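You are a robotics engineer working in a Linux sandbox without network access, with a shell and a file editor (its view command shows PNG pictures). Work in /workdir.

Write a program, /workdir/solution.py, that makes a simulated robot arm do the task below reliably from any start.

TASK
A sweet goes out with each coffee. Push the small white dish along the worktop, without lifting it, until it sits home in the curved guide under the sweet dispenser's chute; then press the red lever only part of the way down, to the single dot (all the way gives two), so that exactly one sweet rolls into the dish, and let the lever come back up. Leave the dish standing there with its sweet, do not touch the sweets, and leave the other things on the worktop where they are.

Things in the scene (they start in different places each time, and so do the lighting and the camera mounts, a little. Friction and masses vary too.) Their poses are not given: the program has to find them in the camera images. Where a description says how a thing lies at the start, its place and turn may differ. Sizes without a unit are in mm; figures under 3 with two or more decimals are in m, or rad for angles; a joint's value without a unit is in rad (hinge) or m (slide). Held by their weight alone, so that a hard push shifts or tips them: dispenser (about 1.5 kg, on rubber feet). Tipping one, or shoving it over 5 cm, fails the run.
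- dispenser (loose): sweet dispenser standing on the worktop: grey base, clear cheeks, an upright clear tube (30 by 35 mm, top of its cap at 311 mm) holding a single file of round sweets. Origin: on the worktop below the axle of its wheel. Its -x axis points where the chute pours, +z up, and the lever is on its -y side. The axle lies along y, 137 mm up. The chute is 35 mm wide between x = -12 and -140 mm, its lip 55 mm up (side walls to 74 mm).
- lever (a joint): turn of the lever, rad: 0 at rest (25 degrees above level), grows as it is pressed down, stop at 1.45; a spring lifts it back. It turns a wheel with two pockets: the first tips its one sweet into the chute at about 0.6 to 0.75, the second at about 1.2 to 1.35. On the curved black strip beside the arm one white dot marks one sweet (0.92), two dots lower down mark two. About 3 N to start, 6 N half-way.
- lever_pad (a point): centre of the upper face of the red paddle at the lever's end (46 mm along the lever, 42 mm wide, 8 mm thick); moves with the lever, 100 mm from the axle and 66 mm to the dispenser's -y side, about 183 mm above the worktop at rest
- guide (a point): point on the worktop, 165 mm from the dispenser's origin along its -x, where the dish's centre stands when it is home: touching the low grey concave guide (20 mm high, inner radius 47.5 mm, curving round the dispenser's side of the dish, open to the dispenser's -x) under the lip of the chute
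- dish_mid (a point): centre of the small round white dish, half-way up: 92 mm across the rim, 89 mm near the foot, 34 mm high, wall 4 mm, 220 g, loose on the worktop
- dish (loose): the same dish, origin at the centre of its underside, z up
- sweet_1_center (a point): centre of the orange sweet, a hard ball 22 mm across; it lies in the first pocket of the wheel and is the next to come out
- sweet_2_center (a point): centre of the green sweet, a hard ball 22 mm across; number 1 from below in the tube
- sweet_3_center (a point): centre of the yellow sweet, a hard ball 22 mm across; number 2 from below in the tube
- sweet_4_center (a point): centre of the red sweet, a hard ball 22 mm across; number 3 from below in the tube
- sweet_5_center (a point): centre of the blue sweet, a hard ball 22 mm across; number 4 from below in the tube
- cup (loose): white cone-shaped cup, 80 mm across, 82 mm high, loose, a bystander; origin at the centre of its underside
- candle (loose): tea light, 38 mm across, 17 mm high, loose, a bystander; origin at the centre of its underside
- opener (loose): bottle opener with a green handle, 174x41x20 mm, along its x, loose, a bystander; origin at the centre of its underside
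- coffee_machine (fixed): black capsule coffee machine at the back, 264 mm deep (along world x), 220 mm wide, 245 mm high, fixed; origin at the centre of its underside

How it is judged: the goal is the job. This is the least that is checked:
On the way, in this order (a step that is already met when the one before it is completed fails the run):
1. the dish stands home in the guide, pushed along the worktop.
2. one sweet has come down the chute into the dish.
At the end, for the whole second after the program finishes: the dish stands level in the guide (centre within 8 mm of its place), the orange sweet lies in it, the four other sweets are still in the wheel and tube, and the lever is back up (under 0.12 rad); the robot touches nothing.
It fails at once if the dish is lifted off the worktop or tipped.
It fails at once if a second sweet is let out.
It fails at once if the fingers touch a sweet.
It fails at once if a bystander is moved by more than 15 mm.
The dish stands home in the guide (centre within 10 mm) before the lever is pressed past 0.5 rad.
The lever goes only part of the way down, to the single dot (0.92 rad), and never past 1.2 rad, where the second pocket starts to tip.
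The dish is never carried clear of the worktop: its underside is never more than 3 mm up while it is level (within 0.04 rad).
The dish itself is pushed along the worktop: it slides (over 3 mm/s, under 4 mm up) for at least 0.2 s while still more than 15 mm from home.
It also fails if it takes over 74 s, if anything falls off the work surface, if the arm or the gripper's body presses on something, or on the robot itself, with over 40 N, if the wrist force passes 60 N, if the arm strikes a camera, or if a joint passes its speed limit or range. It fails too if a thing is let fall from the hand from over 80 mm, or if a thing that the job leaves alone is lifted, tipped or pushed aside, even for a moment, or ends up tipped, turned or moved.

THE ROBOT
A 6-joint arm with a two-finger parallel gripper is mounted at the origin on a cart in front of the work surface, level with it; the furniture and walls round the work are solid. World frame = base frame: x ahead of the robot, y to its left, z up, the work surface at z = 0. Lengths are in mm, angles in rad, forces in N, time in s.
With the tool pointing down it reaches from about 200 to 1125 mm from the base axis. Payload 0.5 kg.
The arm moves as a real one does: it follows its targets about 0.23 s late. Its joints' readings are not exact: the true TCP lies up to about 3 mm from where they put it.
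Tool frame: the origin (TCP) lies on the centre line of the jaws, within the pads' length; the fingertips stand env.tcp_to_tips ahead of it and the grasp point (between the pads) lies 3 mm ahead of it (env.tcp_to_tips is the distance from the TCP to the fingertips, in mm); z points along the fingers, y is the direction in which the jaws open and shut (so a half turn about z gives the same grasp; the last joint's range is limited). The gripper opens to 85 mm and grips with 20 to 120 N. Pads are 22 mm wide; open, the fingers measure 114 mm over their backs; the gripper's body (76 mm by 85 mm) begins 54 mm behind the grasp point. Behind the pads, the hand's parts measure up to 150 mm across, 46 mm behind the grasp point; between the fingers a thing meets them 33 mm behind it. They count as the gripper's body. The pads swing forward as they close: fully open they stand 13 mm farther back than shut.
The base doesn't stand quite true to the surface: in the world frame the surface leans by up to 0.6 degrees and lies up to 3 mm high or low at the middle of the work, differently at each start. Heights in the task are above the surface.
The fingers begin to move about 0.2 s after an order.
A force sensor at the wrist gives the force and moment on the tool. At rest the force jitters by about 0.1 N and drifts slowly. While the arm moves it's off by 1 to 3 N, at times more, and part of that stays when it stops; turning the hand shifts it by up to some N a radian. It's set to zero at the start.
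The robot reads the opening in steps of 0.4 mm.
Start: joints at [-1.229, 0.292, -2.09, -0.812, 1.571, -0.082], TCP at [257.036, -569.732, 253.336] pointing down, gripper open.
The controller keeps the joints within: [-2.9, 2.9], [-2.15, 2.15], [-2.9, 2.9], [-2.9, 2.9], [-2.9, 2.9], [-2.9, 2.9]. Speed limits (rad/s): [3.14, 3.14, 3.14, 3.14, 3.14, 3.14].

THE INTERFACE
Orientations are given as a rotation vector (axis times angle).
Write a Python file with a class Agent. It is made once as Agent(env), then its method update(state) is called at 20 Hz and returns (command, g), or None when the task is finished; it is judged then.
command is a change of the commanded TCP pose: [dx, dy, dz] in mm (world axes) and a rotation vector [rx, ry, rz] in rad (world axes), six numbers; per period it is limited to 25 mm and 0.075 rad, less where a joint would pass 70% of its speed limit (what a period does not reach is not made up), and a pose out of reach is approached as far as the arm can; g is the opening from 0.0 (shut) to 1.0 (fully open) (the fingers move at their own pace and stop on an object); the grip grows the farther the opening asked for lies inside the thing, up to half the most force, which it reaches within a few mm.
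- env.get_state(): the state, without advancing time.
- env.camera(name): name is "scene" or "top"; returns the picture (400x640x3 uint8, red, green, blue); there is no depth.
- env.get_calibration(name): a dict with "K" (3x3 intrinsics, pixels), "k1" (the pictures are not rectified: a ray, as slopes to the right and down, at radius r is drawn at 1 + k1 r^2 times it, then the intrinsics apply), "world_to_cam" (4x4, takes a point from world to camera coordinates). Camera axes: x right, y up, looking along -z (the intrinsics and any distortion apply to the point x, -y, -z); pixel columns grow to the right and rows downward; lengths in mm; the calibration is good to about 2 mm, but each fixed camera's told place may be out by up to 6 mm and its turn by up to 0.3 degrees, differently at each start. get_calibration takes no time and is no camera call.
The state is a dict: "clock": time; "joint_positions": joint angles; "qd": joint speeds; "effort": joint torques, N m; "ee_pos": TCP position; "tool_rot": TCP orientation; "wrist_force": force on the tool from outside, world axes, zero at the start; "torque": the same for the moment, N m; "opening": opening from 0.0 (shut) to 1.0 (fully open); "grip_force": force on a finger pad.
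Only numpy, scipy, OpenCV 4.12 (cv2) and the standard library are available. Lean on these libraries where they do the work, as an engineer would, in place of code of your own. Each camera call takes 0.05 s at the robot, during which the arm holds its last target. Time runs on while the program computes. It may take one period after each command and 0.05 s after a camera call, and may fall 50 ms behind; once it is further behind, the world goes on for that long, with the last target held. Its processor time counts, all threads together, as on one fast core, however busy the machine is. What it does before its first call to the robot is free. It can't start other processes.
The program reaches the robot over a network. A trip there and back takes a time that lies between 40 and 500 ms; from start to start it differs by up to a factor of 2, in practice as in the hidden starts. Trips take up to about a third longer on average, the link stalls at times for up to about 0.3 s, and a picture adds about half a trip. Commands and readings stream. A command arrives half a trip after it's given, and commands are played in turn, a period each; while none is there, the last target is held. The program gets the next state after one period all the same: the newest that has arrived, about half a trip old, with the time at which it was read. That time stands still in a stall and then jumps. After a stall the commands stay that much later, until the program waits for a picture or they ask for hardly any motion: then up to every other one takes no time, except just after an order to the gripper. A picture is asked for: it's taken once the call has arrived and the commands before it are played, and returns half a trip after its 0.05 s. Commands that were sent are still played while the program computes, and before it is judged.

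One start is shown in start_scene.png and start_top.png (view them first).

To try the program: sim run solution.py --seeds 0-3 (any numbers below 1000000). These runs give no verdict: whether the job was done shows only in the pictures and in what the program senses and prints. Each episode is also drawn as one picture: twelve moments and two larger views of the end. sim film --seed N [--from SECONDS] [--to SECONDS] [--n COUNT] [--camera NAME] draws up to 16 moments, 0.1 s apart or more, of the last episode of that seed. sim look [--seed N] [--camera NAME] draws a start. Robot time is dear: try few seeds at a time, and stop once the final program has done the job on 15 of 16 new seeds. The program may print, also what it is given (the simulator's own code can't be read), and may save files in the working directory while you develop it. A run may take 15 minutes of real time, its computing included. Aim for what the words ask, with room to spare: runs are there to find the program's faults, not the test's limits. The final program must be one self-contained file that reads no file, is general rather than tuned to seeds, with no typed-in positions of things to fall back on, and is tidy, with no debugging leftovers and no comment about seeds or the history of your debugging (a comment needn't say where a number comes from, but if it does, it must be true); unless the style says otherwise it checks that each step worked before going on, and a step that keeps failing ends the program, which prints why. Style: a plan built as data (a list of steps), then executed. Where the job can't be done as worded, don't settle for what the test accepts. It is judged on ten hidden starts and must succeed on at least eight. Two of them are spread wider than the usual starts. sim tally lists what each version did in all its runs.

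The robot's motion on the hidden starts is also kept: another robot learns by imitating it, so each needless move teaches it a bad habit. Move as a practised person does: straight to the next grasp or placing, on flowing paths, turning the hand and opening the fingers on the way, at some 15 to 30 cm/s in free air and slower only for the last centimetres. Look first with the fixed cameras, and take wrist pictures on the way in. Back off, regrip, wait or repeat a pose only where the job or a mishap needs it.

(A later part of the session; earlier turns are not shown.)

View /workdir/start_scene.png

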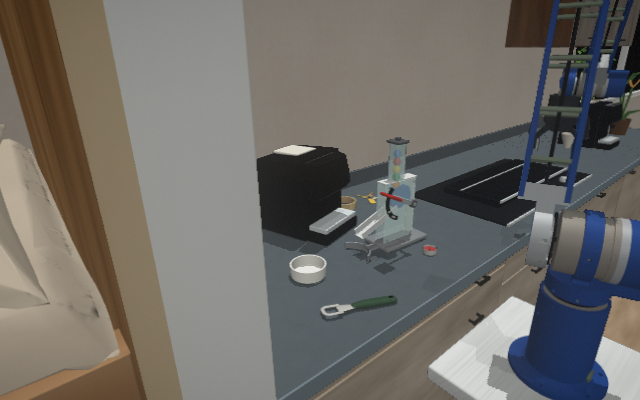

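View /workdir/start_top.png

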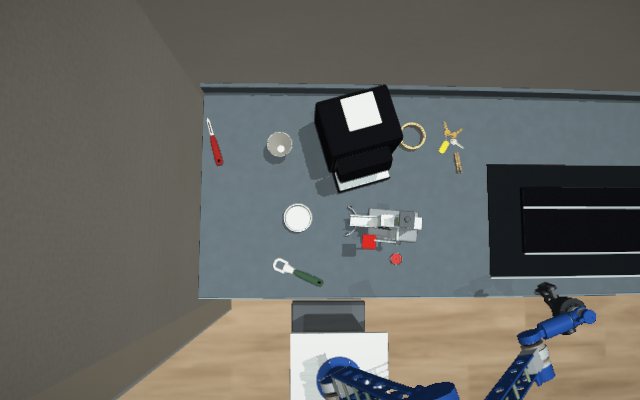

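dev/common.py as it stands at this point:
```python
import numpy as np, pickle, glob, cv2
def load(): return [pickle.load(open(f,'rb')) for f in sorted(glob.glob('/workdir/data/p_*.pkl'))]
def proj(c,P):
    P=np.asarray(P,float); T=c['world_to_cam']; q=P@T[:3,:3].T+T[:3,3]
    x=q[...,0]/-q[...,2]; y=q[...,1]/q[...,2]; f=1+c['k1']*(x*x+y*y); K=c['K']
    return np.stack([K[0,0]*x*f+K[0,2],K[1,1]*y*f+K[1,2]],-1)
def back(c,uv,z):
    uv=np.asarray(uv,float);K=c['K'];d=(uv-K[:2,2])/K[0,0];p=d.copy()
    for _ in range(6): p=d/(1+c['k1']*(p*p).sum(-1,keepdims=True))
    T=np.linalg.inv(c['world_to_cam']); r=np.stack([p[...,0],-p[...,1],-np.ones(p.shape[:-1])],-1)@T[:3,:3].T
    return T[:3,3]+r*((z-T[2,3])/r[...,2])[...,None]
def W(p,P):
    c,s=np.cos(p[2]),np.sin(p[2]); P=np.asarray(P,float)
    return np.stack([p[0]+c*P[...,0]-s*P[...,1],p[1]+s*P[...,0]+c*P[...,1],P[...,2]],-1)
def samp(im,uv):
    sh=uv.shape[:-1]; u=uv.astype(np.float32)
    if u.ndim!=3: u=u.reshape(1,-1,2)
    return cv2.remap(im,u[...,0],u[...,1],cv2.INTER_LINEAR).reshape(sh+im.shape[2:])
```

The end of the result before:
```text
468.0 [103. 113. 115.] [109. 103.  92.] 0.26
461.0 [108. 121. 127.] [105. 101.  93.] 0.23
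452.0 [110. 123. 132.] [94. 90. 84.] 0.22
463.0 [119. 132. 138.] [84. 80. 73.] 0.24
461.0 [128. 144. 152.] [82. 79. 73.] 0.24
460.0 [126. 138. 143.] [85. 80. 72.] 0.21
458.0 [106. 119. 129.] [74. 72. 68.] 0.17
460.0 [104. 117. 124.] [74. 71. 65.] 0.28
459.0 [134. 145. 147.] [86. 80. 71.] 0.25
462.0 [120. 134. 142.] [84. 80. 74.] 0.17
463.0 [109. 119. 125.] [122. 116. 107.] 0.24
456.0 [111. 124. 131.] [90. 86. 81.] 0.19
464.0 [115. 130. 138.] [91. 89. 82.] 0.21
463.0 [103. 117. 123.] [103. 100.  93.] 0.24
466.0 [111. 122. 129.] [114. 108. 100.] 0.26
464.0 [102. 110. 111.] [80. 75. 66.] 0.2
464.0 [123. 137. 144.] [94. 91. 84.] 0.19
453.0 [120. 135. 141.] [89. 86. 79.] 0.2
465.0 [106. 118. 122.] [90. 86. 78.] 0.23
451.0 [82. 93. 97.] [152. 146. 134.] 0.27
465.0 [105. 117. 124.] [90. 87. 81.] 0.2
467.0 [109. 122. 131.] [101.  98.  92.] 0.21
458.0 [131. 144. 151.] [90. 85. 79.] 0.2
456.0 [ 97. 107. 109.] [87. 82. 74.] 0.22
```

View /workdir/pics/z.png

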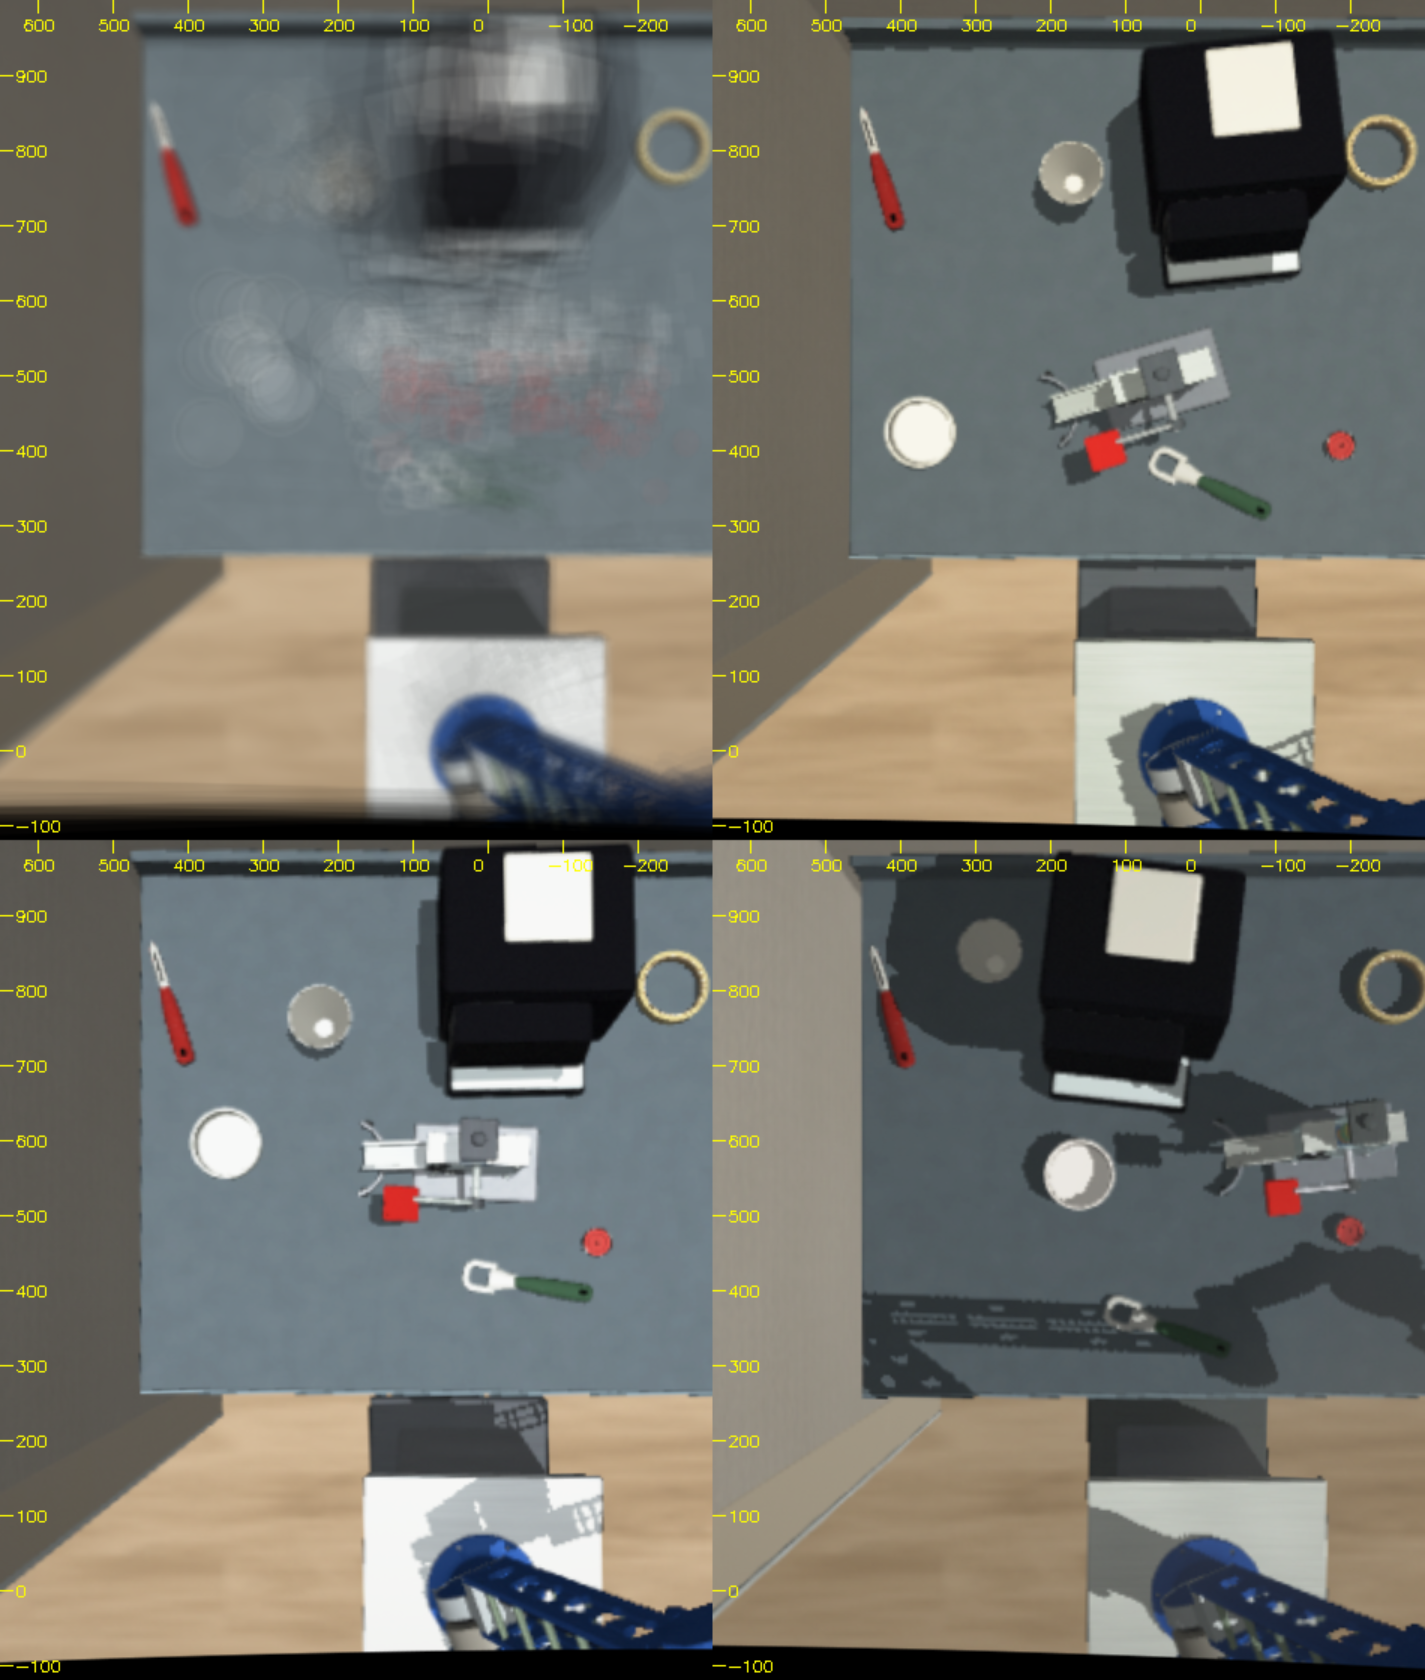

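```bash
cd /workdir; cat > solution.py <<'E'
"""Push the dish home under the sweet dispenser, then press the lever to the single dot.

Lengths are in mm and angles in rad. The job is the list PLAN, which Agent executes.
"""
from collections import namedtuple

import cv2
import numpy as np
from scipy.interpolate import BSpline
from scipy.optimize import least_squares
from scipy.spatial.transform import Rotation

PERIOD = 0.05

# The things. Points on the dispenser are given in its own frame.
DISH_RIM, DISH_FOOT, DISH_HEIGHT = 46.0, 44.5, 34.0
HOME = np.array([-165.0, 0.0, 0.0])
AXLE_HEIGHT = 137.0
LEVER_RISE = np.radians(25.0)
SINGLE_DOT = 0.92
PAD_FACE = 4.0                  # the paddle's upper face above the lever's centre line
SWEET_RADIUS = 11.0

# The robot.
PLATE_RADIUS, PLATE_HEIGHT = 75.0, 8.0      # its round base plate
FINGER_WIDTH = 22.0
FULL_OPENING = 85.0
BODY_HALF, BODY_BACK = 40.0, 70.0           # gripper body: half thickness, distance from the tips
LAST_JOINT_LIMIT = 2.75

# The motion.
FREE_SPEED, PUSH_SPEED, PRESS_SPEED = 290.0, 110.0, 75.0
ACCELERATION = 600.0
TURN_RADIUS = 260.0             # a turn of 1 rad takes as long as this much travel
PUSH_OPENING = 50.0             # the open fingers cradle the dish and keep it centred
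PUSH_HEIGHT = 16.0              # below the top of the guide, so the dish cannot trip over it
LEAN = np.radians(15.0)         # the hand leans back, clear of the chute and the housing
SIGHT_GAP = 35.0                # how far short of home the dish is sighted again
PRESS_RADIUS, PRESS_SIDE = 108.0, -68.0
SEAT_FORCE, LEVER_FORCE, JAM_FORCE = 3.0, 2.0, 20.0


class Mishap(Exception):
    """A step did not work; the message says why."""


def unit(angle):
    return np.stack([np.cos(angle), np.sin(angle), np.zeros_like(angle)], -1)


def wrap(angle):
    return (angle + np.pi) % (2 * np.pi) - np.pi


def place(frame, points):
    """World coordinates of points given in the level frame (x, y, heading)."""
    c, s = np.cos(frame[2]), np.sin(frame[2])
    return np.asarray(points, float) @ [[c, s, 0], [-s, c, 0], [0, 0, 1]] + [frame[0], frame[1], 0]


def on_lever(radius, side, height, turn=0.0):
    """A point that moves with the lever, in the dispenser's frame."""
    c, s = np.cos(LEVER_RISE - turn), np.sin(LEVER_RISE - turn)
    return np.array([height * s - radius * c, side, AXLE_HEIGHT + radius * s + height * c])


# ---------------------------------------------------------------- seeing

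class View:
    """One picture and its camera. `shift` is added to the camera's told place."""

    def __init__(self, image, calibration, shift):
        self.rgb = image.astype(np.float32)
        self.light = np.log(self.rgb.min(axis=2) + 12.0)
        self.K, self.k1 = np.asarray(calibration["K"]), calibration["k1"]
        to_world = np.linalg.inv(calibration["world_to_cam"])
        self.axes = to_world[:3, :3] * [1, -1, -1]
        self.eye = to_world[:3, 3] + shift

    def sample(self, layer, points):
        """Values of an image layer where the world points are seen."""
        q = (np.reshape(points, (-1, points.shape[-2], 3)) - self.eye) @ self.axes
        ray = q[..., :2] / q[..., 2:]
        ray *= 1 + self.k1 * (ray ** 2).sum(-1, keepdims=True)
        pixels = (ray * np.diag(self.K)[:2] + self.K[:2, 2]).astype(np.float32)
        values = cv2.remap(layer, pixels, None, cv2.INTER_LINEAR, borderMode=cv2.BORDER_REPLICATE)
        return values.reshape(points.shape[:-1] + layer.shape[2:])

    def locate(self, pixel, height):
        """The world point at this height that is seen at the pixel."""
        ray = cv2.undistortPoints(np.reshape(pixel, (1, 1, 2)).astype(float), self.K,
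                                  np.array([self.k1, 0, 0, 0])).ravel()
        ray = self.axes @ [ray[0], ray[1], 1.0]
        return self.eye + ray * (height - self.eye[2]) / ray[2]


Outline = namedtuple("Outline", "points normals")       # normals point to the darker side


def arc(radius, height, start=-np.pi, stop=np.pi):
    normals = unit(np.linspace(start, stop, int(radius * (stop - start) / 4), endpoint=False))
    return Outline(radius * normals + [0, 0, height], normals)


def straight_edges(edges):
    """Outline of (from, to) edges that each have their darker side on the right."""
    points, normals = [], []
    for a, b in np.array(edges, float):
        count = int(np.linalg.norm(b - a) / 3)
        points.append(np.linspace(a, b, count + 2)[1:-1])
        normals.append(np.tile(unit(np.arctan2(a[0] - b[0], b[1] - a[1])), (count, 1)))
    return Outline(np.vstack(points), np.vstack(normals))


PAD_CENTRE = on_lever(100, -66, 2)
DISH_OUTLINE = arc(DISH_RIM, DISH_HEIGHT)
DISPENSER_OUTLINE = straight_edges([
    (on_lever(77, -45, 2), on_lever(77, -55, 2)), (on_lever(77, -65, 2), on_lever(77, -87, 2)),
    (on_lever(123, -45, 2), on_lever(77, -45, 2)), (on_lever(77, -87, 2), on_lever(123, -87, 2)),
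    (on_lever(123, -87, 2), on_lever(123, -45, 2)),                                     # paddle
    (on_lever(15, -57, 3), on_lever(80, -57, 3)), (on_lever(80, -63, 3), on_lever(15, -63, 3)),
    ((-70, 17.5, 90), (-140, 17.5, 74)), ((-140, -17.5, 66), (-70, -17.5, 85)),         # chute
    ((-140, 14, 55), (-140, -14, 55)),
    ((-28, 17.5, 194), (-61, 17.5, 194)), ((-61, -17.5, 194), (-28, -17.5, 194)),       # housing
    ((61, 17.5, 194), (38, 17.5, 194)), ((38, -17.5, 194), (61, -17.5, 194)),
    ((61, -17.5, 194), (61, 17.5, 194)),
    ((85, 47.5, 13), (-75, 47.5, 13)), ((20, -47.5, 13), (85, -47.5, 13)),              # base
])


def across(frame, outline, offsets):
    """World points at each of the offsets across the outline, placed at `frame`."""
    return place(frame, outline.points + np.multiply.outer(offsets, outline.normals))


def edge_score(view, layer, frames, outline):
    """For each frame, how well the outline matches edges in the picture (at most 1)."""
    values = view.sample(layer, np.array([across(f, outline, [-3.0, 3.0]) for f in frames]))
    return np.clip((values[:, 0] - values[:, 1]) / 0.3, -0.5, 1).mean(axis=1)


def fit_outline(view, layer, frame, outline, reaches, turns=False):
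    """Snap an outline to the nearest edges; gives its frame and the share of it that was seen."""
    frame = np.array(frame, float)
    free = 3 if turns else 2
    for reach in reaches:
        offsets = np.arange(-reach - 2, reach + 2.1, 0.5)
        values = np.exp(view.sample(layer, across(frame, outline, offsets)))
        drop, offsets = values[:-8] - values[8:], offsets[4:-4]
        best = drop.max(axis=0)
        seen = best > 0.12 * values.max(axis=0)
        if seen.sum() < 8:
            return frame, 0.0
        near = np.abs(offsets[:, None] - offsets[drop.argmax(axis=0)]) <= 4
        weight = (np.maximum(drop - 0.5 * best, 0) * near)[:, seen]
        found = offsets @ weight / weight.sum(axis=0)
        points, normals = outline.points[seen], outline.normals[seen]
        effect = np.c_[normals[:, :2], np.cross(points, normals)[:, 2] / 100][:, :free]
        fit = least_squares(lambda move: effect @ move - found, np.zeros(free),
                            jac=lambda move: effect, loss="cauchy", f_scale=1.0)
        frame[:2] = place(frame, [*fit.x[:2], 0])[:2]
        if turns:
            frame[2] += fit.x[2] / 100
    return frame, np.sum(np.abs(fit.fun) < 2) / len(outline.points)


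def find_camera_shift(view):
    """The shift of the top camera that puts the robot's base plate at the origin."""
    redness = np.log((view.rgb[..., 0] + 12) / (view.rgb[..., 2] + 12))
    frame, seen = fit_outline(view, -redness, (0, 0, 0), arc(PLATE_RADIUS, PLATE_HEIGHT, -0.6, 1.9),
                              (16, 6, 4))
    return -np.array([frame[0], frame[1], 0]) if seen > 0.5 else np.zeros(3)


def find_dispenser(view):
    """The dispenser's frame: each red patch is tried as its paddle, at every heading."""
    red = view.rgb[..., 0] > 2.2 * view.rgb[..., 1:].max(axis=2) + 10
    count, labels = cv2.connectedComponents(red.astype(np.uint8))
    depth = cv2.distanceTransform(red.astype(np.uint8), cv2.DIST_L2, 5)
    frames = []
    for label in range(1, count):
        patch = np.where(labels == label, depth, 0)
        if patch.max() >= 4:
            pad = view.locate(np.argwhere(patch > 0.7 * patch.max()).mean(axis=0)[::-1], PAD_CENTRE[2])
            frames += [(*(pad - place((0, 0, heading), PAD_CENTRE))[:2], heading)
                       for heading in np.radians(np.arange(-180, 180, 2))]
    if not frames:
        raise Mishap("the red lever is not in view")
    frame = frames[edge_score(view, view.light, frames, DISPENSER_OUTLINE).argmax()]
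    frame, seen = fit_outline(view, view.light, frame, DISPENSER_OUTLINE, (6, 4, 4), turns=True)
    if seen < 0.4:
        raise Mishap("nothing in view has the dispenser's outline")
    return frame


def find_dish(view, around, spread, least_seen):
    """The dish's centre, looked for within `spread` of the point `around`."""
    step, size = 2.0, int(spread / 2.0) + 26
    grid = np.mgrid[-size:size + 1, -size:size + 1, 0:1][..., 0].transpose(1, 2, 0) * step
    grid += [around[0], around[1], DISH_HEIGHT]
    light = view.sample(view.light, grid)
    span = 2 * size + 1 - 52

    def moved(offset):
        i, j = 26 + np.rint(offset[:2] / step).astype(int)
        return light[i:i + span, j:j + span]

    score = sum(np.clip(moved((DISH_RIM - 2.5) * n) - moved((DISH_RIM + 3.5) * n), -0.1, 0.3)
                for n in DISH_OUTLINE.normals[::2])
    i, j = np.unravel_index(score.argmax(), score.shape)
    frame, seen = fit_outline(view, view.light, (*grid[i + 26, j + 26, :2], 0), DISH_OUTLINE, (4, 4))
    if seen < least_seen:
        raise Mishap("the dish is not in view")
    return np.array([frame[0], frame[1], 0.0])


def find_wall(view, dish):
    """The y at which the blue-grey worktop meets the brown wall left of the dish, or infinity."""
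    ys = dish[1] + np.arange(DISH_RIM + 6, 260)
    x, y = np.meshgrid(dish[0] + np.arange(-120, 120, 5), ys)
    colour = view.sample(view.rgb + 5, np.stack([x, y, np.zeros_like(x)], -1))
    warmth = np.median(np.log(colour[..., 0] / colour[..., 2]), axis=1)
    rise = warmth[6:] - warmth[:-6]
    return ys[3 + rise.argmax()] if rise.max() > 0.1 else np.inf


def orange_area(view, centre, radius):
    """The area that looks orange in a level disc."""
    grid = np.mgrid[-radius:radius + 1, -radius:radius + 1, 0:1][..., 0].transpose(1, 2, 0)
    hsv = cv2.cvtColor(view.sample(view.rgb / 255, grid + centre), cv2.COLOR_RGB2HSV)
    orange = (hsv[..., 0] > 14) & (hsv[..., 0] < 48) & (hsv[..., 1] > 0.45) & (hsv[..., 2] > 0.15)
    return np.sum(orange & (np.linalg.norm(grid, axis=2) <= radius))
E
cd dev; cat > vis.py <<'E'
import sys,time; sys.path.insert(0,'/workdir')
from common import *
import solution as S
D=load();P0=np.load('poses.npy');P=[];R=[]
for d,p0 in zip(D,P0):
    t=time.process_time()
    v=S.View(d['img']['top'],d['cal']['top'],0); sh=S.find_camera_shift(v)
    f0=S.find_dispenser(v);P.append(f0)
    v=S.View(d['img']['top'],d['cal']['top'],sh)
    f=S.find_dispenser(v); dish=S.find_dish(v,S.place(f,[-350,0,0]),230,.6); w=S.find_wall(v,dish)
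    t=time.process_time()-t
    s1=S.fit_outline(v,v.light,f,S.DISPENSER_OUTLINE,(4,),True)[1]; s2=S.fit_outline(v,v.light,(*dish[:2],0),S.DISH_OUTLINE,(4,))[1]
    loc=S.place((0,0,-f[2]),dish-[f[0],f[1],0])
    xs=np.arange(230,300.);X,Y=np.meshgrid(xs,np.arange(-100,400,5.));c=v.sample(v.rgb+5,np.stack([X,Y,0*X],-1));c=np.median(np.log(c[...,0]/c[...,2]),0);g=c[:-6]-c[6:]
    print(sh[:2].round(1),f[:2].round(1),np.degrees(f[2]).round(1),(S.place(f0,S.HOME)-S.place(p0,S.HOME))[:2].round(1),'seen %.2f %.2f'%(s1,s2),dish[:2].round(),loc[:2].round(),'wall %.1f front %.0f t %.2f'%(w,xs[3+g.argmax()],t))
    off=np.arange(-6,6.1,.5); R.append(np.exp(v.sample(v.light,S.across(f,S.DISPENSER_OUTLINE,off))))
np.save('poses1.npy',P)
R=np.mean(R,0);dr=R[:-4]-R[4:];o=off[2:-2][dr.argmax(0)]
for p,n,a,b in list(zip(*S.DISPENSER_OUTLINE,o,dr.max(0)))[::5]: print(p.round(),n[:2].round(),a,int(b))
E
python3 vis.py
```

```text
[ 5.1 -6.6] [499.4  50.3] -74.3 [-0.8  0.3] seen 0.97 1.00 [431. 363.] [-319.   19.] wall 461.5 front 260 t 0.28
[-1.4 -1.1] [536.4  19.1] -95.7 [-0.2  0.3] seen 0.93 1.00 [529. 332.] [-311.  -38.] wall 461.4 front 261 t 0.19
[1.3 8.1] [566.2  -3.9] -82.2 [-1.6  0.7] seen 0.90 1.00 [485. 305.] [-317.  -39.] wall 460.7 front 260 t 0.17
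[-4.3 -1. ] [493.9 -25.4] -93.6 [0.2 0.7] seen 0.88 1.00 [503. 300.] [-325.  -12.] wall 463.0 front 261 t 0.18
[ 7.7 -3.6] [ 540.6 -138.1] -94.7 [ 1.5 -1.2] seen 0.94 1.00 [578. 157.] [-297.   13.] wall inf front 262 t 0.19
[ 0.9 -0.5] [523.4  29.9] -89.6 [ 4.6 -4.1] seen 0.96 1.00 [524. 361.] [-331.    3.] wall 460.3 front 261 t 0.18
[1.  5.8] [575.9 -74.2] -87.4 [ 1.4 -1.2] seen 0.92 1.00 [570. 235.] [-310.    8.] wall 464.4 front 259 t 0.14
[-3.6  2.4] [ 546.2 -138.5] -90.3 [-1.6  1.4] seen 0.95 1.00 [526. 137.] [-276.  -21.] wall inf front 258 t 0.18
[3.3 2.3] [520.1 -28.9] -78.0 [0.1 0.5] seen 0.97 1.00 [489. 267.] [-296.   31.] wall 462.4 front 262 t 0.18
[-5.8 -2. ] [ 528.  -145.5] -78.3 [ 0.1 -0. ] seen 0.97 1.00 [451. 134.] [-289.  -19.] wall inf front 261 t 0.18
[ 0.8 -4. ] [563.8 -93.4] -92.8 [ 1.4 -1. ] seen 0.87 1.00 [554. 188.] [-281.  -24.] wall inf front 260 t 0.18
[9.5 3. ] [531.4 -11.3] -95.3 [-0.5 -0.3] seen 0.89 1.00 [596. 285.] [-301.   37.] wall 461.1 front 263 t 0.18
[-0.4 -5.1] [568.7  18.2] -91.7 [-1.1  0.6] seen 0.78 1.00 [593. 341.] [-323.   15.] wall 459.5 front 262 t 0.18
[-3.8 -2.1] [ 511.9 -129.4] -90.0 [ 0.2 -0.1] seen 0.97 1.00 [491. 175.] [-305.  -21.] wall inf front 260 t 0.14
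[ 2.8 -2.8] [548.2 -33.7] -76.0 [-0.1  0.3] seen 0.97 1.00 [468. 271.] [-315.   -4.] wall 463.4 front 261 t 0.17
[ 6.3 -2.6] [531.3 -51.6] -87.4 [-0.8  0.9] seen 0.94 1.00 [490. 272.] [-325.  -27.] wall 461.6 front 260 t 0.14
[ 2.6 -2.6] [ 505.3 -158.5] -94.7 [-0.   0.4] seen 0.93 1.00 [514. 120.] [-278.  -14.] wall inf front 259 t 0.14
[4.8 7.3] [565.2   1.8] -88.1 [ 0.2 -1.2] seen 0.91 1.00 [589. 322.] [-319.   35.] wall 462.5 front 261 t 0.18
[-2.4 -5.5] [524.2   2.7] -93.8 [-0.7  0.2] seen 0.89 1.00 [515. 301.] [-297.  -29.] wall 459.6 front 260 t 0.18
[3.6 9.3] [ 594.7 -155.3] -83.8 [ 0.3 -0.1] seen 0.84 1.00 [556. 170.] [-327.   -3.] wall inf front 261 t 0.15
[-4.8 -5.9] [ 552.4 -142.9] -94.2 [-0.2  0.5] seen 0.84 1.00 [538. 138.] [-279.  -35.] wall inf front 260 t 0.18
[-2.4 -5.8] [ 501.  -132.6] -93.9 [ 0.2 -0.4] seen 0.97 0.99 [516. 182.] [-315.   -6.] wall inf front 261 t 0.14
[2.5 1.5] [ 527.1 -178.2] -81.0 [0.4 0. ] seen 0.97 1.00 [474.  96.] [-279.  -10.] wall inf front 260 t 0.18
[-0.2  2.1] [557.   27.3] -93.5 [-0.6 -0.5] seen 0.88 1.00 [536. 319.] [-290.  -39.] wall 459.1 front 262 t 0.18
[-69. -48. 171.] [-1.  0.] 0.0 33
[-69. -73. 171.] [-1.  0.] -0.5 28
[-108.  -45.  190.] [ 0. -1.] 0.5 21
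[-95. -45. 184.] [ 0. -1.] 0.0 24
[-82. -45. 177.] [ 0. -1.] 0.0 38
[-72. -87. 173.] [0. 1.] 0.5 25
[-85. -87. 179.] [0. 1.] 0.5 23
[-98. -87. 185.] [0. 1.] 0.0 22
[-111.  -84.  191.] [1. 0.] 0.5 18
[-111.  -70.  191.] [1. 0.] -1.0 18
[-111.  -56.  191.] [1. 0.] -0.5 19
[-18. -57. 149.] [0. 1.] -1.0 34
[-31. -57. 155.] [0. 1.] -1.0 34
[-44. -57. 161.] [0. 1.] -0.5 30
[-58. -57. 167.] [0. 1.] -0.5 35
[-69. -63. 172.] [ 0. -1.] 0.0 58
[-55. -63. 166.] [ 0. -1.] 0.0 51
[-42. -63. 160.] [ 0. -1.] -0.5 47
[-28. -63. 154.] [ 0. -1.] 0.0 38
[-15. -63. 147.] [ 0. -1.] -0.5 43
[-85.  18.  87.] [0. 1.] 0.0 41
[-99.  18.  83.] [0. 1.] -0.5 38
[-114.   18.   80.] [0. 1.] -0.5 38
[-128.   18.   77.] [0. 1.] -0.5 41
[-134.  -18.   68.] [ 0. -1.] 0.0 58
[-120.  -18.   71.] [ 0. -1.] 0.0 51
[-106.  -18.   75.] [ 0. -1.] -0.5 61
[-92. -18.  79.] [ 0. -1.] -0.5 58
[-78. -18.  83.] [ 0. -1.] -0.5 48
[-140.    6.   55.] [-1.  0.] 0.0 63
[-140.   -8.   55.] [-1.  0.] -0.5 60
[-39.  18. 194.] [0. 1.] -1.0 30
[-53.  18. 194.] [0. 1.] -1.0 39
[-53. -18. 194.] [ 0. -1.] 0.0 71
[-39. -18. 194.] [ 0. -1.] 0.0 82
[ 55.  18. 194.] [0. 1.] 0.0 33
[ 41.  18. 194.] [0. 1.] -0.5 30
[ 52. -18. 194.] [ 0. -1.] -0.5 50
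[ 61.  -9. 194.] [1. 0.] -1.5 52
[ 61.   6. 194.] [1. 0.] -1.5 48
[79. 48. 13.] [0. 1.] 0.5 22
[64. 48. 13.] [0. 1.] 0.5 19
[49. 48. 13.] [0. 1.] 0.5 15
[35. 48. 13.] [0. 1.] 0.5 8
[20. 48. 13.] [0. 1.] 0.0 11
[ 5. 48. 13.] [0. 1.] 0.0 14
[-10.  48.  13.] [0. 1.] 0.0 16
[-25.  48.  13.] [0. 1.] 0.0 20
[-39.  48.  13.] [0. 1.] 0.0 19
[-54.  48.  13.] [0. 1.] 0.0 19
[-69.  48.  13.] [0. 1.] -0.5 19
[ 32. -48.  13.] [ 0. -1.] 1.5 23
[ 47. -48.  13.] [ 0. -1.] 1.0 23
[ 61. -48.  13.] [ 0. -1.] 0.5 23
[ 76. -48.  13.] [ 0. -1.] 0.5 23
```

```bash
cd /workdir; python3 - <<'E'
s=open('solution.py').read()
s=s.replace("((61, 17.5, 194), (38, 17.5, 194)), ((38, -17.5, 194), (61, -17.5, 194)),\n    ((61, -17.5, 194), (61, 17.5, 194)),","((60, 17.5, 194), (38, 17.5, 194)), ((38, -17.5, 194), (60, -17.5, 194)),\n    ((60, -17.5, 194), (60, 17.5, 194)),")
s=s.replace("BODY_HALF, BODY_BACK = 40.0, 70.0           # gripper body: half thickness, distance from the tips\n",
"""# Corners of the hand and wrist: behind the tool's axis, to its side, up from the fingertips.
HAND_CORNERS = np.array([(11, 42, 0), (20, 75, 65), (38, 43, 70), (55, 55, 200), (55, 55, 320)])
""")
s+='''

# ---------------------------------------------------------------- moving

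# A knot of a path: the toe (the middle of the fingertips' leading edge), the hand's heading,
# its lean backwards, the opening, and the highest speed there.
def knot(toe, heading, lean, opening, speed):
    return np.array([*toe, heading, lean, opening, speed], float)


def hand_rotation(heading, lean):
    return Rotation.from_euler("ZYX", [heading, -lean, np.pi])


def toe_in_tool(opening, tcp_to_tips):
    """The toe in the tool frame: the fingertips swing back as they open."""
    return np.array([FINGER_WIDTH / 2, 0, tcp_to_tips - 13.0 * (opening / FULL_OPENING) ** 2])


def cradle_depth(lean):
    """How far the centre of the cradled dish lies ahead of the toe."""
    if lean > 0:
        return np.sqrt(((DISH_RIM + DISH_FOOT) / 2) ** 2 - (PUSH_OPENING / 2) ** 2)
    return np.sqrt(DISH_RIM ** 2 - (PUSH_OPENING / 2) ** 2) - np.tan(lean) * (DISH_HEIGHT - PUSH_HEIGHT)


def lean_clear_of(wall, toe, heading):
    """The lean nearest to LEAN that keeps the hand and wrist off the wall."""
    corners = np.vstack([HAND_CORNERS * [-1, side, -1] for side in (1, -1)]) - [FINGER_WIDTH / 2, 0, 0]
    for lean in np.arange(LEAN, -0.45, -0.02):
        if toe[1] + hand_rotation(heading, lean).apply(corners)[2 - 1:, 1].max() < wall - 12:
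            break
    return lean


def flow(knots, start_speed, end_speed):
    """Poses, a period apart, along a smooth curve that rounds off the corners between the knots."""
    degree = min(2, len(knots) - 1)
    breaks = np.pad(np.linspace(0, 1, len(knots) - degree + 1), degree, mode="edge")
    path = BSpline(breaks, np.array(knots), degree)(np.linspace(0, 1, 50 * len(knots)))
    legs = np.diff(path[:, :5], axis=0) * [1, 1, 1, TURN_RADIUS, TURN_RADIUS]
    lengths = np.linalg.norm(legs, axis=1) + 1e-9
    bend = np.linalg.norm(np.diff(legs / lengths[:, None], axis=0), axis=1) / lengths[1:]
    speed = np.minimum(path[:, 6], np.sqrt(ACCELERATION / np.pad(bend + 1e-9, 1, mode="edge")))
    speed[0], speed[-1] = start_speed, end_speed
    for i in range(1, len(speed)):
        speed[i] = min(speed[i], np.sqrt(speed[i - 1] ** 2 + 2 * ACCELERATION * lengths[i - 1]))
    for i in range(len(speed) - 2, 0, -1):
        speed[i] = min(speed[i], np.sqrt(speed[i + 1] ** 2 + 2 * ACCELERATION * lengths[i]))
    times = np.r_[0, np.cumsum(2 * lengths / (speed[1:] + speed[:-1]))]
    ticks = np.linspace(0, times[-1], int(np.ceil(times[-1] / PERIOD)) + 1)[1:]
    path[:, 6] = speed
    return np.array([np.interp(ticks, times, column) for column in path.T]).T


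class Hand:
    """The commanded pose of the hand and its latest state. Motions are generators of commands."""

    def __init__(self, env):
        self.tcp_to_tips = env.tcp_to_tips
        self.state = env.get_state()
        self.tcp = np.array(self.state["ee_pos"], float)
        self.rotation = Rotation.from_rotvec(self.state["tool_rot"])
        heading, pitch, _ = self.rotation.as_euler("ZYX")
        self.pose = knot(self.toe(), heading, -pitch, FULL_OPENING * min(self.state["opening"], 1), 0)

    def toe(self):
        """Where the joints put the toe."""
        offset = toe_in_tool(FULL_OPENING * self.state["opening"], self.tcp_to_tips)
        return self.state["ee_pos"] + Rotation.from_rotvec(self.state["tool_rot"]).apply(offset)

    def force(self):
        return np.array(self.state["wrist_force"], float)

    def command(self, pose):
        rotation = hand_rotation(pose[3], pose[4])
        tcp = pose[:3] - rotation.apply(toe_in_tool(pose[5], self.tcp_to_tips))
        change = np.r_[tcp - self.tcp, (rotation * self.rotation.inv()).as_rotvec()]
        self.pose, self.tcp, self.rotation = pose, tcp, rotation
        return change, pose[5] / FULL_OPENING

    def glide(self, knots, end_speed=0.0, guarded=True):
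        """Flow through the knots; an unexpected force stops the hand."""
        for pose in flow([np.r_[self.pose[:6], knots[0][6]], *knots], self.pose[6], end_speed):
            if guarded and np.linalg.norm(self.force()) > JAM_FORCE:
                self.pose[6] = 0
                raise Mishap("the hand ran into something")
            yield self.command(pose)

    def settle(self):
        """Hold the target until the arm has arrived there."""
        for _ in range(30):
            if (np.linalg.norm(self.state["ee_pos"] - self.tcp) < 4
                    and np.abs(self.state["qd"]).max() < 0.02):
                return
            yield self.command(self.pose)


# ---------------------------------------------------------------- the job

class Job:
    """What is known about the scene, and the steps that work on it."""

    def __init__(self, env):
        self.env = env
        self.hand = Hand(env)
        self.shift = None
        self.dispenser = self.dish = self.wall = None

    def view(self):
        view = View(self.env.camera("top"), self.env.get_calibration("top"), np.zeros(3))
        self.hand.state = self.env.get_state()
        if self.shift is None:
            self.shift = find_camera_shift(view)
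        view.eye += self.shift
        return view

    def by_dispenser(self, toe, opening, speed):
        """A knot in the dispenser's frame, with the hand facing the dispenser."""
        return knot(place(self.dispenser, toe), self.facing(self.dispenser[2]), LEAN, opening, speed)

    def facing(self, heading):
        return self.hand.pose[3] + wrap(heading - self.hand.pose[3])

    def local(self, point):
        return place((0, 0, -self.dispenser[2]), point - place(self.dispenser, np.zeros(3)))

    def track(self, share):
        """The dish's place and direction of travel on a curve that ends in line with the guide."""
        start = self.local(self.dish)
        end = HOME - [min(SIGHT_GAP, (HOME[0] - start[0]) / 2), 0, 0]
        middle = np.array([0.4 * start[0] + 0.6 * end[0], 0, 0])
        a, b = start + share * (middle - start), middle + share * (end - middle)
        return (place(self.dispenser, a + share * (b - a)),
                self.facing(self.dispenser[2] + np.arctan2(b[1] - a[1], b[0] - a[0])))

    def behind_dish(self, share, gap, height, speed):
        """A knot with the fingers `gap` behind the dish when it is this far along its track."""
        centre, heading = self.track(share)
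        heading = max(heading, np.arctan2(centre[1], centre[0]) - LAST_JOINT_LIMIT)
        lean = lean_clear_of(self.wall, centre - (cradle_depth(LEAN) + gap + 3) * unit(heading), heading)
        toe = centre - (cradle_depth(lean) + gap) * unit(heading) + [0, 0, height]
        return knot(toe, heading, lean, PUSH_OPENING, speed)

    def on_paddle(self, turn, gap, speed):
        """A knot with the shut fingertips `gap` above the paddle when the lever is at `turn`."""
        slope = LEVER_RISE - turn + LEAN          # of the paddle against the fingertips' end face
        heel = on_lever(PRESS_RADIUS, PRESS_SIDE,
                        PAD_FACE + FINGER_WIDTH * max(0.0, -np.sin(slope)), turn)
        toe = heel + FINGER_WIDTH * np.array([np.cos(LEAN), 0, np.sin(LEAN)]) + [0, 0, gap]
        return self.by_dispenser(toe, 0, speed)

    def look(self):
        view = self.view()
        self.dispenser = find_dispenser(view)
        self.dish = find_dish(view, place(self.dispenser, HOME - [180, 0, 0]), 220, 0.6)
        self.wall = find_wall(view, self.dish)
        yield from ()

    def reach_behind_dish(self):
        above = self.behind_dish(0, START_GAP, 150, FREE_SPEED)
        knots = [above, self.behind_dish(0, START_GAP, 50, 140),
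                 self.behind_dish(0, START_GAP, PUSH_HEIGHT, 70), self.behind_dish(0, 3, PUSH_HEIGHT, 50)]
        if self.local(self.hand.pose[:3])[0] > -60:         # pass in front of the dispenser
            toe = place(self.dispenser, np.zeros(3)) + [-170, 0, 270]
            knots.insert(0, knot(toe, above[3], above[4] / 2, PUSH_OPENING, FREE_SPEED))
        yield from self.hand.glide(knots, end_speed=45)

    def push_towards_guide(self):
        yield from self.hand.glide([self.behind_dish(share, 0, PUSH_HEIGHT, PUSH_SPEED if share > 0.1 else 50)
                                    for share in np.linspace(0.05, 1, 6)])

    def cradled(self):
        return (self.hand.toe() + cradle_depth(self.hand.pose[4]) * unit(self.hand.pose[3])) * [1, 1, 0]

    def sight_dish(self):
        yield from self.hand.settle()
        view = self.view()
        d = find_dish(view, self.cradled(), 16, 0.3)
        print("sight", self.local(d).round(1), self.local(self.cradled()).round(1))

    def seat_dish(self):
        toe = HOME + [-cradle_depth(LEAN), 0, PUSH_HEIGHT]
        yield from self.hand.glide([self.by_dispenser(toe - [12, 0, 0], PUSH_OPENING, 50),
                                    self.by_dispenser(toe - [6, 0, 0], PUSH_OPENING, 12),
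                                    self.by_dispenser(toe + [3, 0, 0], PUSH_OPENING, 10)])
        yield from self.hand.settle()
        view = self.view()
        d = find_dish(view, self.cradled(), 16, 0.2)
        print("home", self.local(d).round(1), self.local(self.cradled()).round(1))

    def rise_to_lever(self):
        back = HOME[0] - cradle_depth(LEAN) - 18
        yield from self.hand.glide([
            self.by_dispenser((back, 0, PUSH_HEIGHT + 2), PUSH_OPENING, 120),
            self.by_dispenser((back, -8, 80), PUSH_OPENING, FREE_SPEED),
            self.by_dispenser((-170, -55, 245), 0, FREE_SPEED),
            self.on_paddle(0, 45, 180), self.on_paddle(0, 6, 50)], end_speed=50)

    def press_lever(self):
        yield from self.hand.glide([self.on_paddle(turn, 0, PRESS_SPEED if 0 < turn < 0.6 else 50)
                                    for turn in np.linspace(0, SINGLE_DOT, 8)])
        yield from self.hand.settle()
        self.view(); self.env.camera("scene")

    def release_lever(self):
        knots = [self.on_paddle(turn, 0, 130) for turn in np.linspace(SINGLE_DOT, 0, 6)[1:]]
        yield from self.hand.glide([*knots, self.on_paddle(0, 35, 200),
                                    self.by_dispenser((-85, -140, 245), 0, FREE_SPEED)])
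        yield from self.hand.settle()
        v = self.view(); self.env.camera("scene")
        print("orange", orange_area(v, place(self.dispenser, HOME + [0, 0, 15]), 42), find_dispenser(v) - self.dispenser)


START_GAP = 10.0
PLAN = [Job.look, Job.reach_behind_dish, Job.push_towards_guide, Job.sight_dish, Job.seat_dish, Job.rise_to_lever, Job.press_lever, Job.release_lever]


class Agent:
    def __init__(self, env):
        self.job = Job(env)
        self.commands = self.execute(PLAN)

    def execute(self, plan):
        for step in plan:
            print(step.__name__, round(self.job.hand.state["clock"], 2))
            yield from step(self.job)

    def update(self, state):
        self.job.hand.state = state
        return next(self.commands, None)
'''
s=s.replace("[2 - 1:, 1]","[:, 1]")
open('solution.py','w').write(s)
E
cat > dev/tail.py <<'E'

import pickle, os, time
_A = Agent
class _Env:
    def __init__(s, env): s.e=env; s.pics=[]
    def __getattr__(s,n): return getattr(s.e,n)
    def camera(s,n):
        im=s.e.camera(n); s.pics.append((n,im,s.e.get_state())); return im
class Agent(_A):
    def __init__(s, env):
        s.E=_Env(env); s.log=[]; _A.__init__(s,s.E)
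    def update(s, st):
        try: r=_A.update(s,st)
        except Exception:
            import traceback; print(traceback.format_exc()); r=None
        s.log.append((st,s.job.hand.pose.copy(),s.job.hand.tcp.copy()))
        if r is None:
            f='/workdir/data/r_%d_%d.pkl'%(time.time(),os.getpid()); print(f)
            pickle.dump(dict(log=s.log,pics=s.E.pics,cal={n:s.E.get_calibration(n) for n in('top','scene')},disp=s.job.dispenser,shift=s.job.shift,dish=s.job.dish),open(f,'wb'))
        return r
E
cat > dev/run.sh <<'E'
cd /workdir; cat solution.py dev/tail.py > dev/logged.py; sim run dev/logged.py --seeds $1
E
cd dev; cat > dry.py <<'E'
import sys; sys.path.insert(0,'/workdir')
from common import *
import solution as S
class Env:
    tcp_to_tips=22.
    def __init__(s,d): s.d=d
    def get_state(s): return s.d['st']
    def camera(s,n): return s.d['img'][n]
    def get_calibration(s,n): return s.d['cal'][n]
np.set_printoptions(suppress=True,precision=2,linewidth=150)
j=S.Job(Env(load()[int(sys.argv[1])]))
for st in (j.look,j.reach_behind_dish,j.push_towards_guide,j.rise_to_lever):
    print(st.__name__)
    for i,c in enumerate(st()):
        if i%4==0: print(j.hand.pose,np.linalg.norm(c[0][:3]).round(1),np.linalg.norm(c[0][3:]).round(3))
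E
python3 dry.py 0
```

```text
look
reach_behind_dish
[ 261.66 -575.5   243.28   -1.15   -0.     84.81   29.86] 3.5 0.002
[ 263.28 -560.54  243.91   -1.16   -0.01   83.98  149.3 ] 4.5 0.003
[ 267.76 -519.77  245.51   -1.18   -0.01   81.73  268.74] 12.5 0.008
[ 274.   -463.99  247.44   -1.22   -0.02   78.69  290.  ] 14.3 0.009
[ 280.48 -407.42  249.06   -1.25   -0.03   75.67  290.  ] 14.3 0.009
[ 287.14 -350.83  250.3    -1.29   -0.04   72.69  290.  ] 14.3 0.009
[ 293.99 -294.23  251.12   -1.32   -0.05   69.79  290.  ] 14.3 0.009
[ 301.05 -237.62  251.44   -1.35   -0.06   66.95  290.  ] 14.3 0.008
[ 308.38 -181.01  251.19   -1.39   -0.07   64.2   290.  ] 14.3 0.008
[ 316.01 -124.41  250.27   -1.42   -0.08   61.55  290.  ] 14.3 0.008
[324.   -67.83 248.53  -1.45  -0.09  59.02 290.  ] 14.3 0.008
[332.43 -11.29 245.8   -1.47  -0.1   56.65 290.  ] 14.3 0.007
[341.42  45.15 241.79  -1.5   -0.11  54.47 290.  ] 14.3 0.007
[351.16 101.39 236.08  -1.52  -0.12  52.56 290.  ] 14.3 0.006
[361.92 157.24 227.96  -1.54  -0.13  51.02 290.  ] 14.3 0.005
[374.27 212.16 216.05  -1.55  -0.14  50.1  290.  ] 14.3 0.004
[388.58 265.18 198.8   -1.55  -0.16  50.   289.33] 14.3 0.004
[402.76 316.71 178.73  -1.55  -0.17  50.   284.67] 14.1 0.003
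[416.08 365.07 154.94  -1.55  -0.18  50.   272.87] 13.6 0.003
[426.63 403.43 125.56  -1.55  -0.2   50.   201.94] 10.7 0.002
[429.76 414.76  98.19  -1.55  -0.2   50.   143.87] 6.6 0.0
[429.76 414.76  63.91  -1.55  -0.2   50.   159.21] 8.2 0.0
[429.76 414.76  36.97  -1.55  -0.2   50.   112.86] 5.9 0.0
[429.8  412.67  20.31  -1.55  -0.18  50.    73.93] 2.9 0.01
[429.89 408.24  16.26  -1.55  -0.14  50.    55.14] 1.0 0.01
push_towards_guide
[429.92 404.53  16.    -1.55  -0.11  50.    50.19] 1.6 0.006
[429.88 397.18  16.    -1.54  -0.09  50.    54.54] 1.8 0.007
[429.86 388.75  16.    -1.53  -0.06  50.    65.33] 2.1 0.008
[429.85 378.17  16.    -1.52  -0.02  50.    85.23] 2.8 0.011
[429.93 364.52  16.    -1.5    0.03  50.   104.92] 3.5 0.013
[430.22 348.98  16.    -1.48   0.08  50.   110.  ] 3.7 0.014
[430.78 332.97  16.    -1.45   0.12  50.   110.  ] 3.9 0.014
[431.64 317.02  16.    -1.41   0.17  50.   110.  ] 3.8 0.014
[432.8  301.84  16.    -1.37   0.21  50.   110.  ] 3.6 0.015
[434.24 286.96  16.    -1.32   0.24  50.   110.  ] 3.6 0.015
[435.06 279.1   16.    -1.3    0.26  50.     0.  ] 0.5 0.002
rise_to_lever
[435.26 278.38  16.1   -1.3    0.26  50.    29.82] 0.8 0.0
[437.55 266.34  25.66  -1.3    0.26  50.   123.84] 5.5 0.0
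[434.23 260.5   60.56  -1.3    0.26  49.33 230.6 ] 11.0 0.0
[425.99 248.08 109.86  -1.3    0.26  39.74 279.02] 14.1 0.0
[416.13 229.66 162.85  -1.3    0.26  24.89 290.  ] 14.7 0.0
[407.5  204.2  212.43  -1.3    0.26   9.7  257.76] 13.6 0.0
[405.17 173.18 237.99  -1.3    0.26   1.42 170.24] 8.7 0.0
[408.94 137.95 238.9   -1.3    0.26   0.   211.19] 10.3 0.0
[412.72 110.77 222.42  -1.3    0.26   0.   137.46] 7.1 0.0
[413.62 104.29 203.86  -1.3    0.26   0.    69.9 ] 3.8 0.0
```

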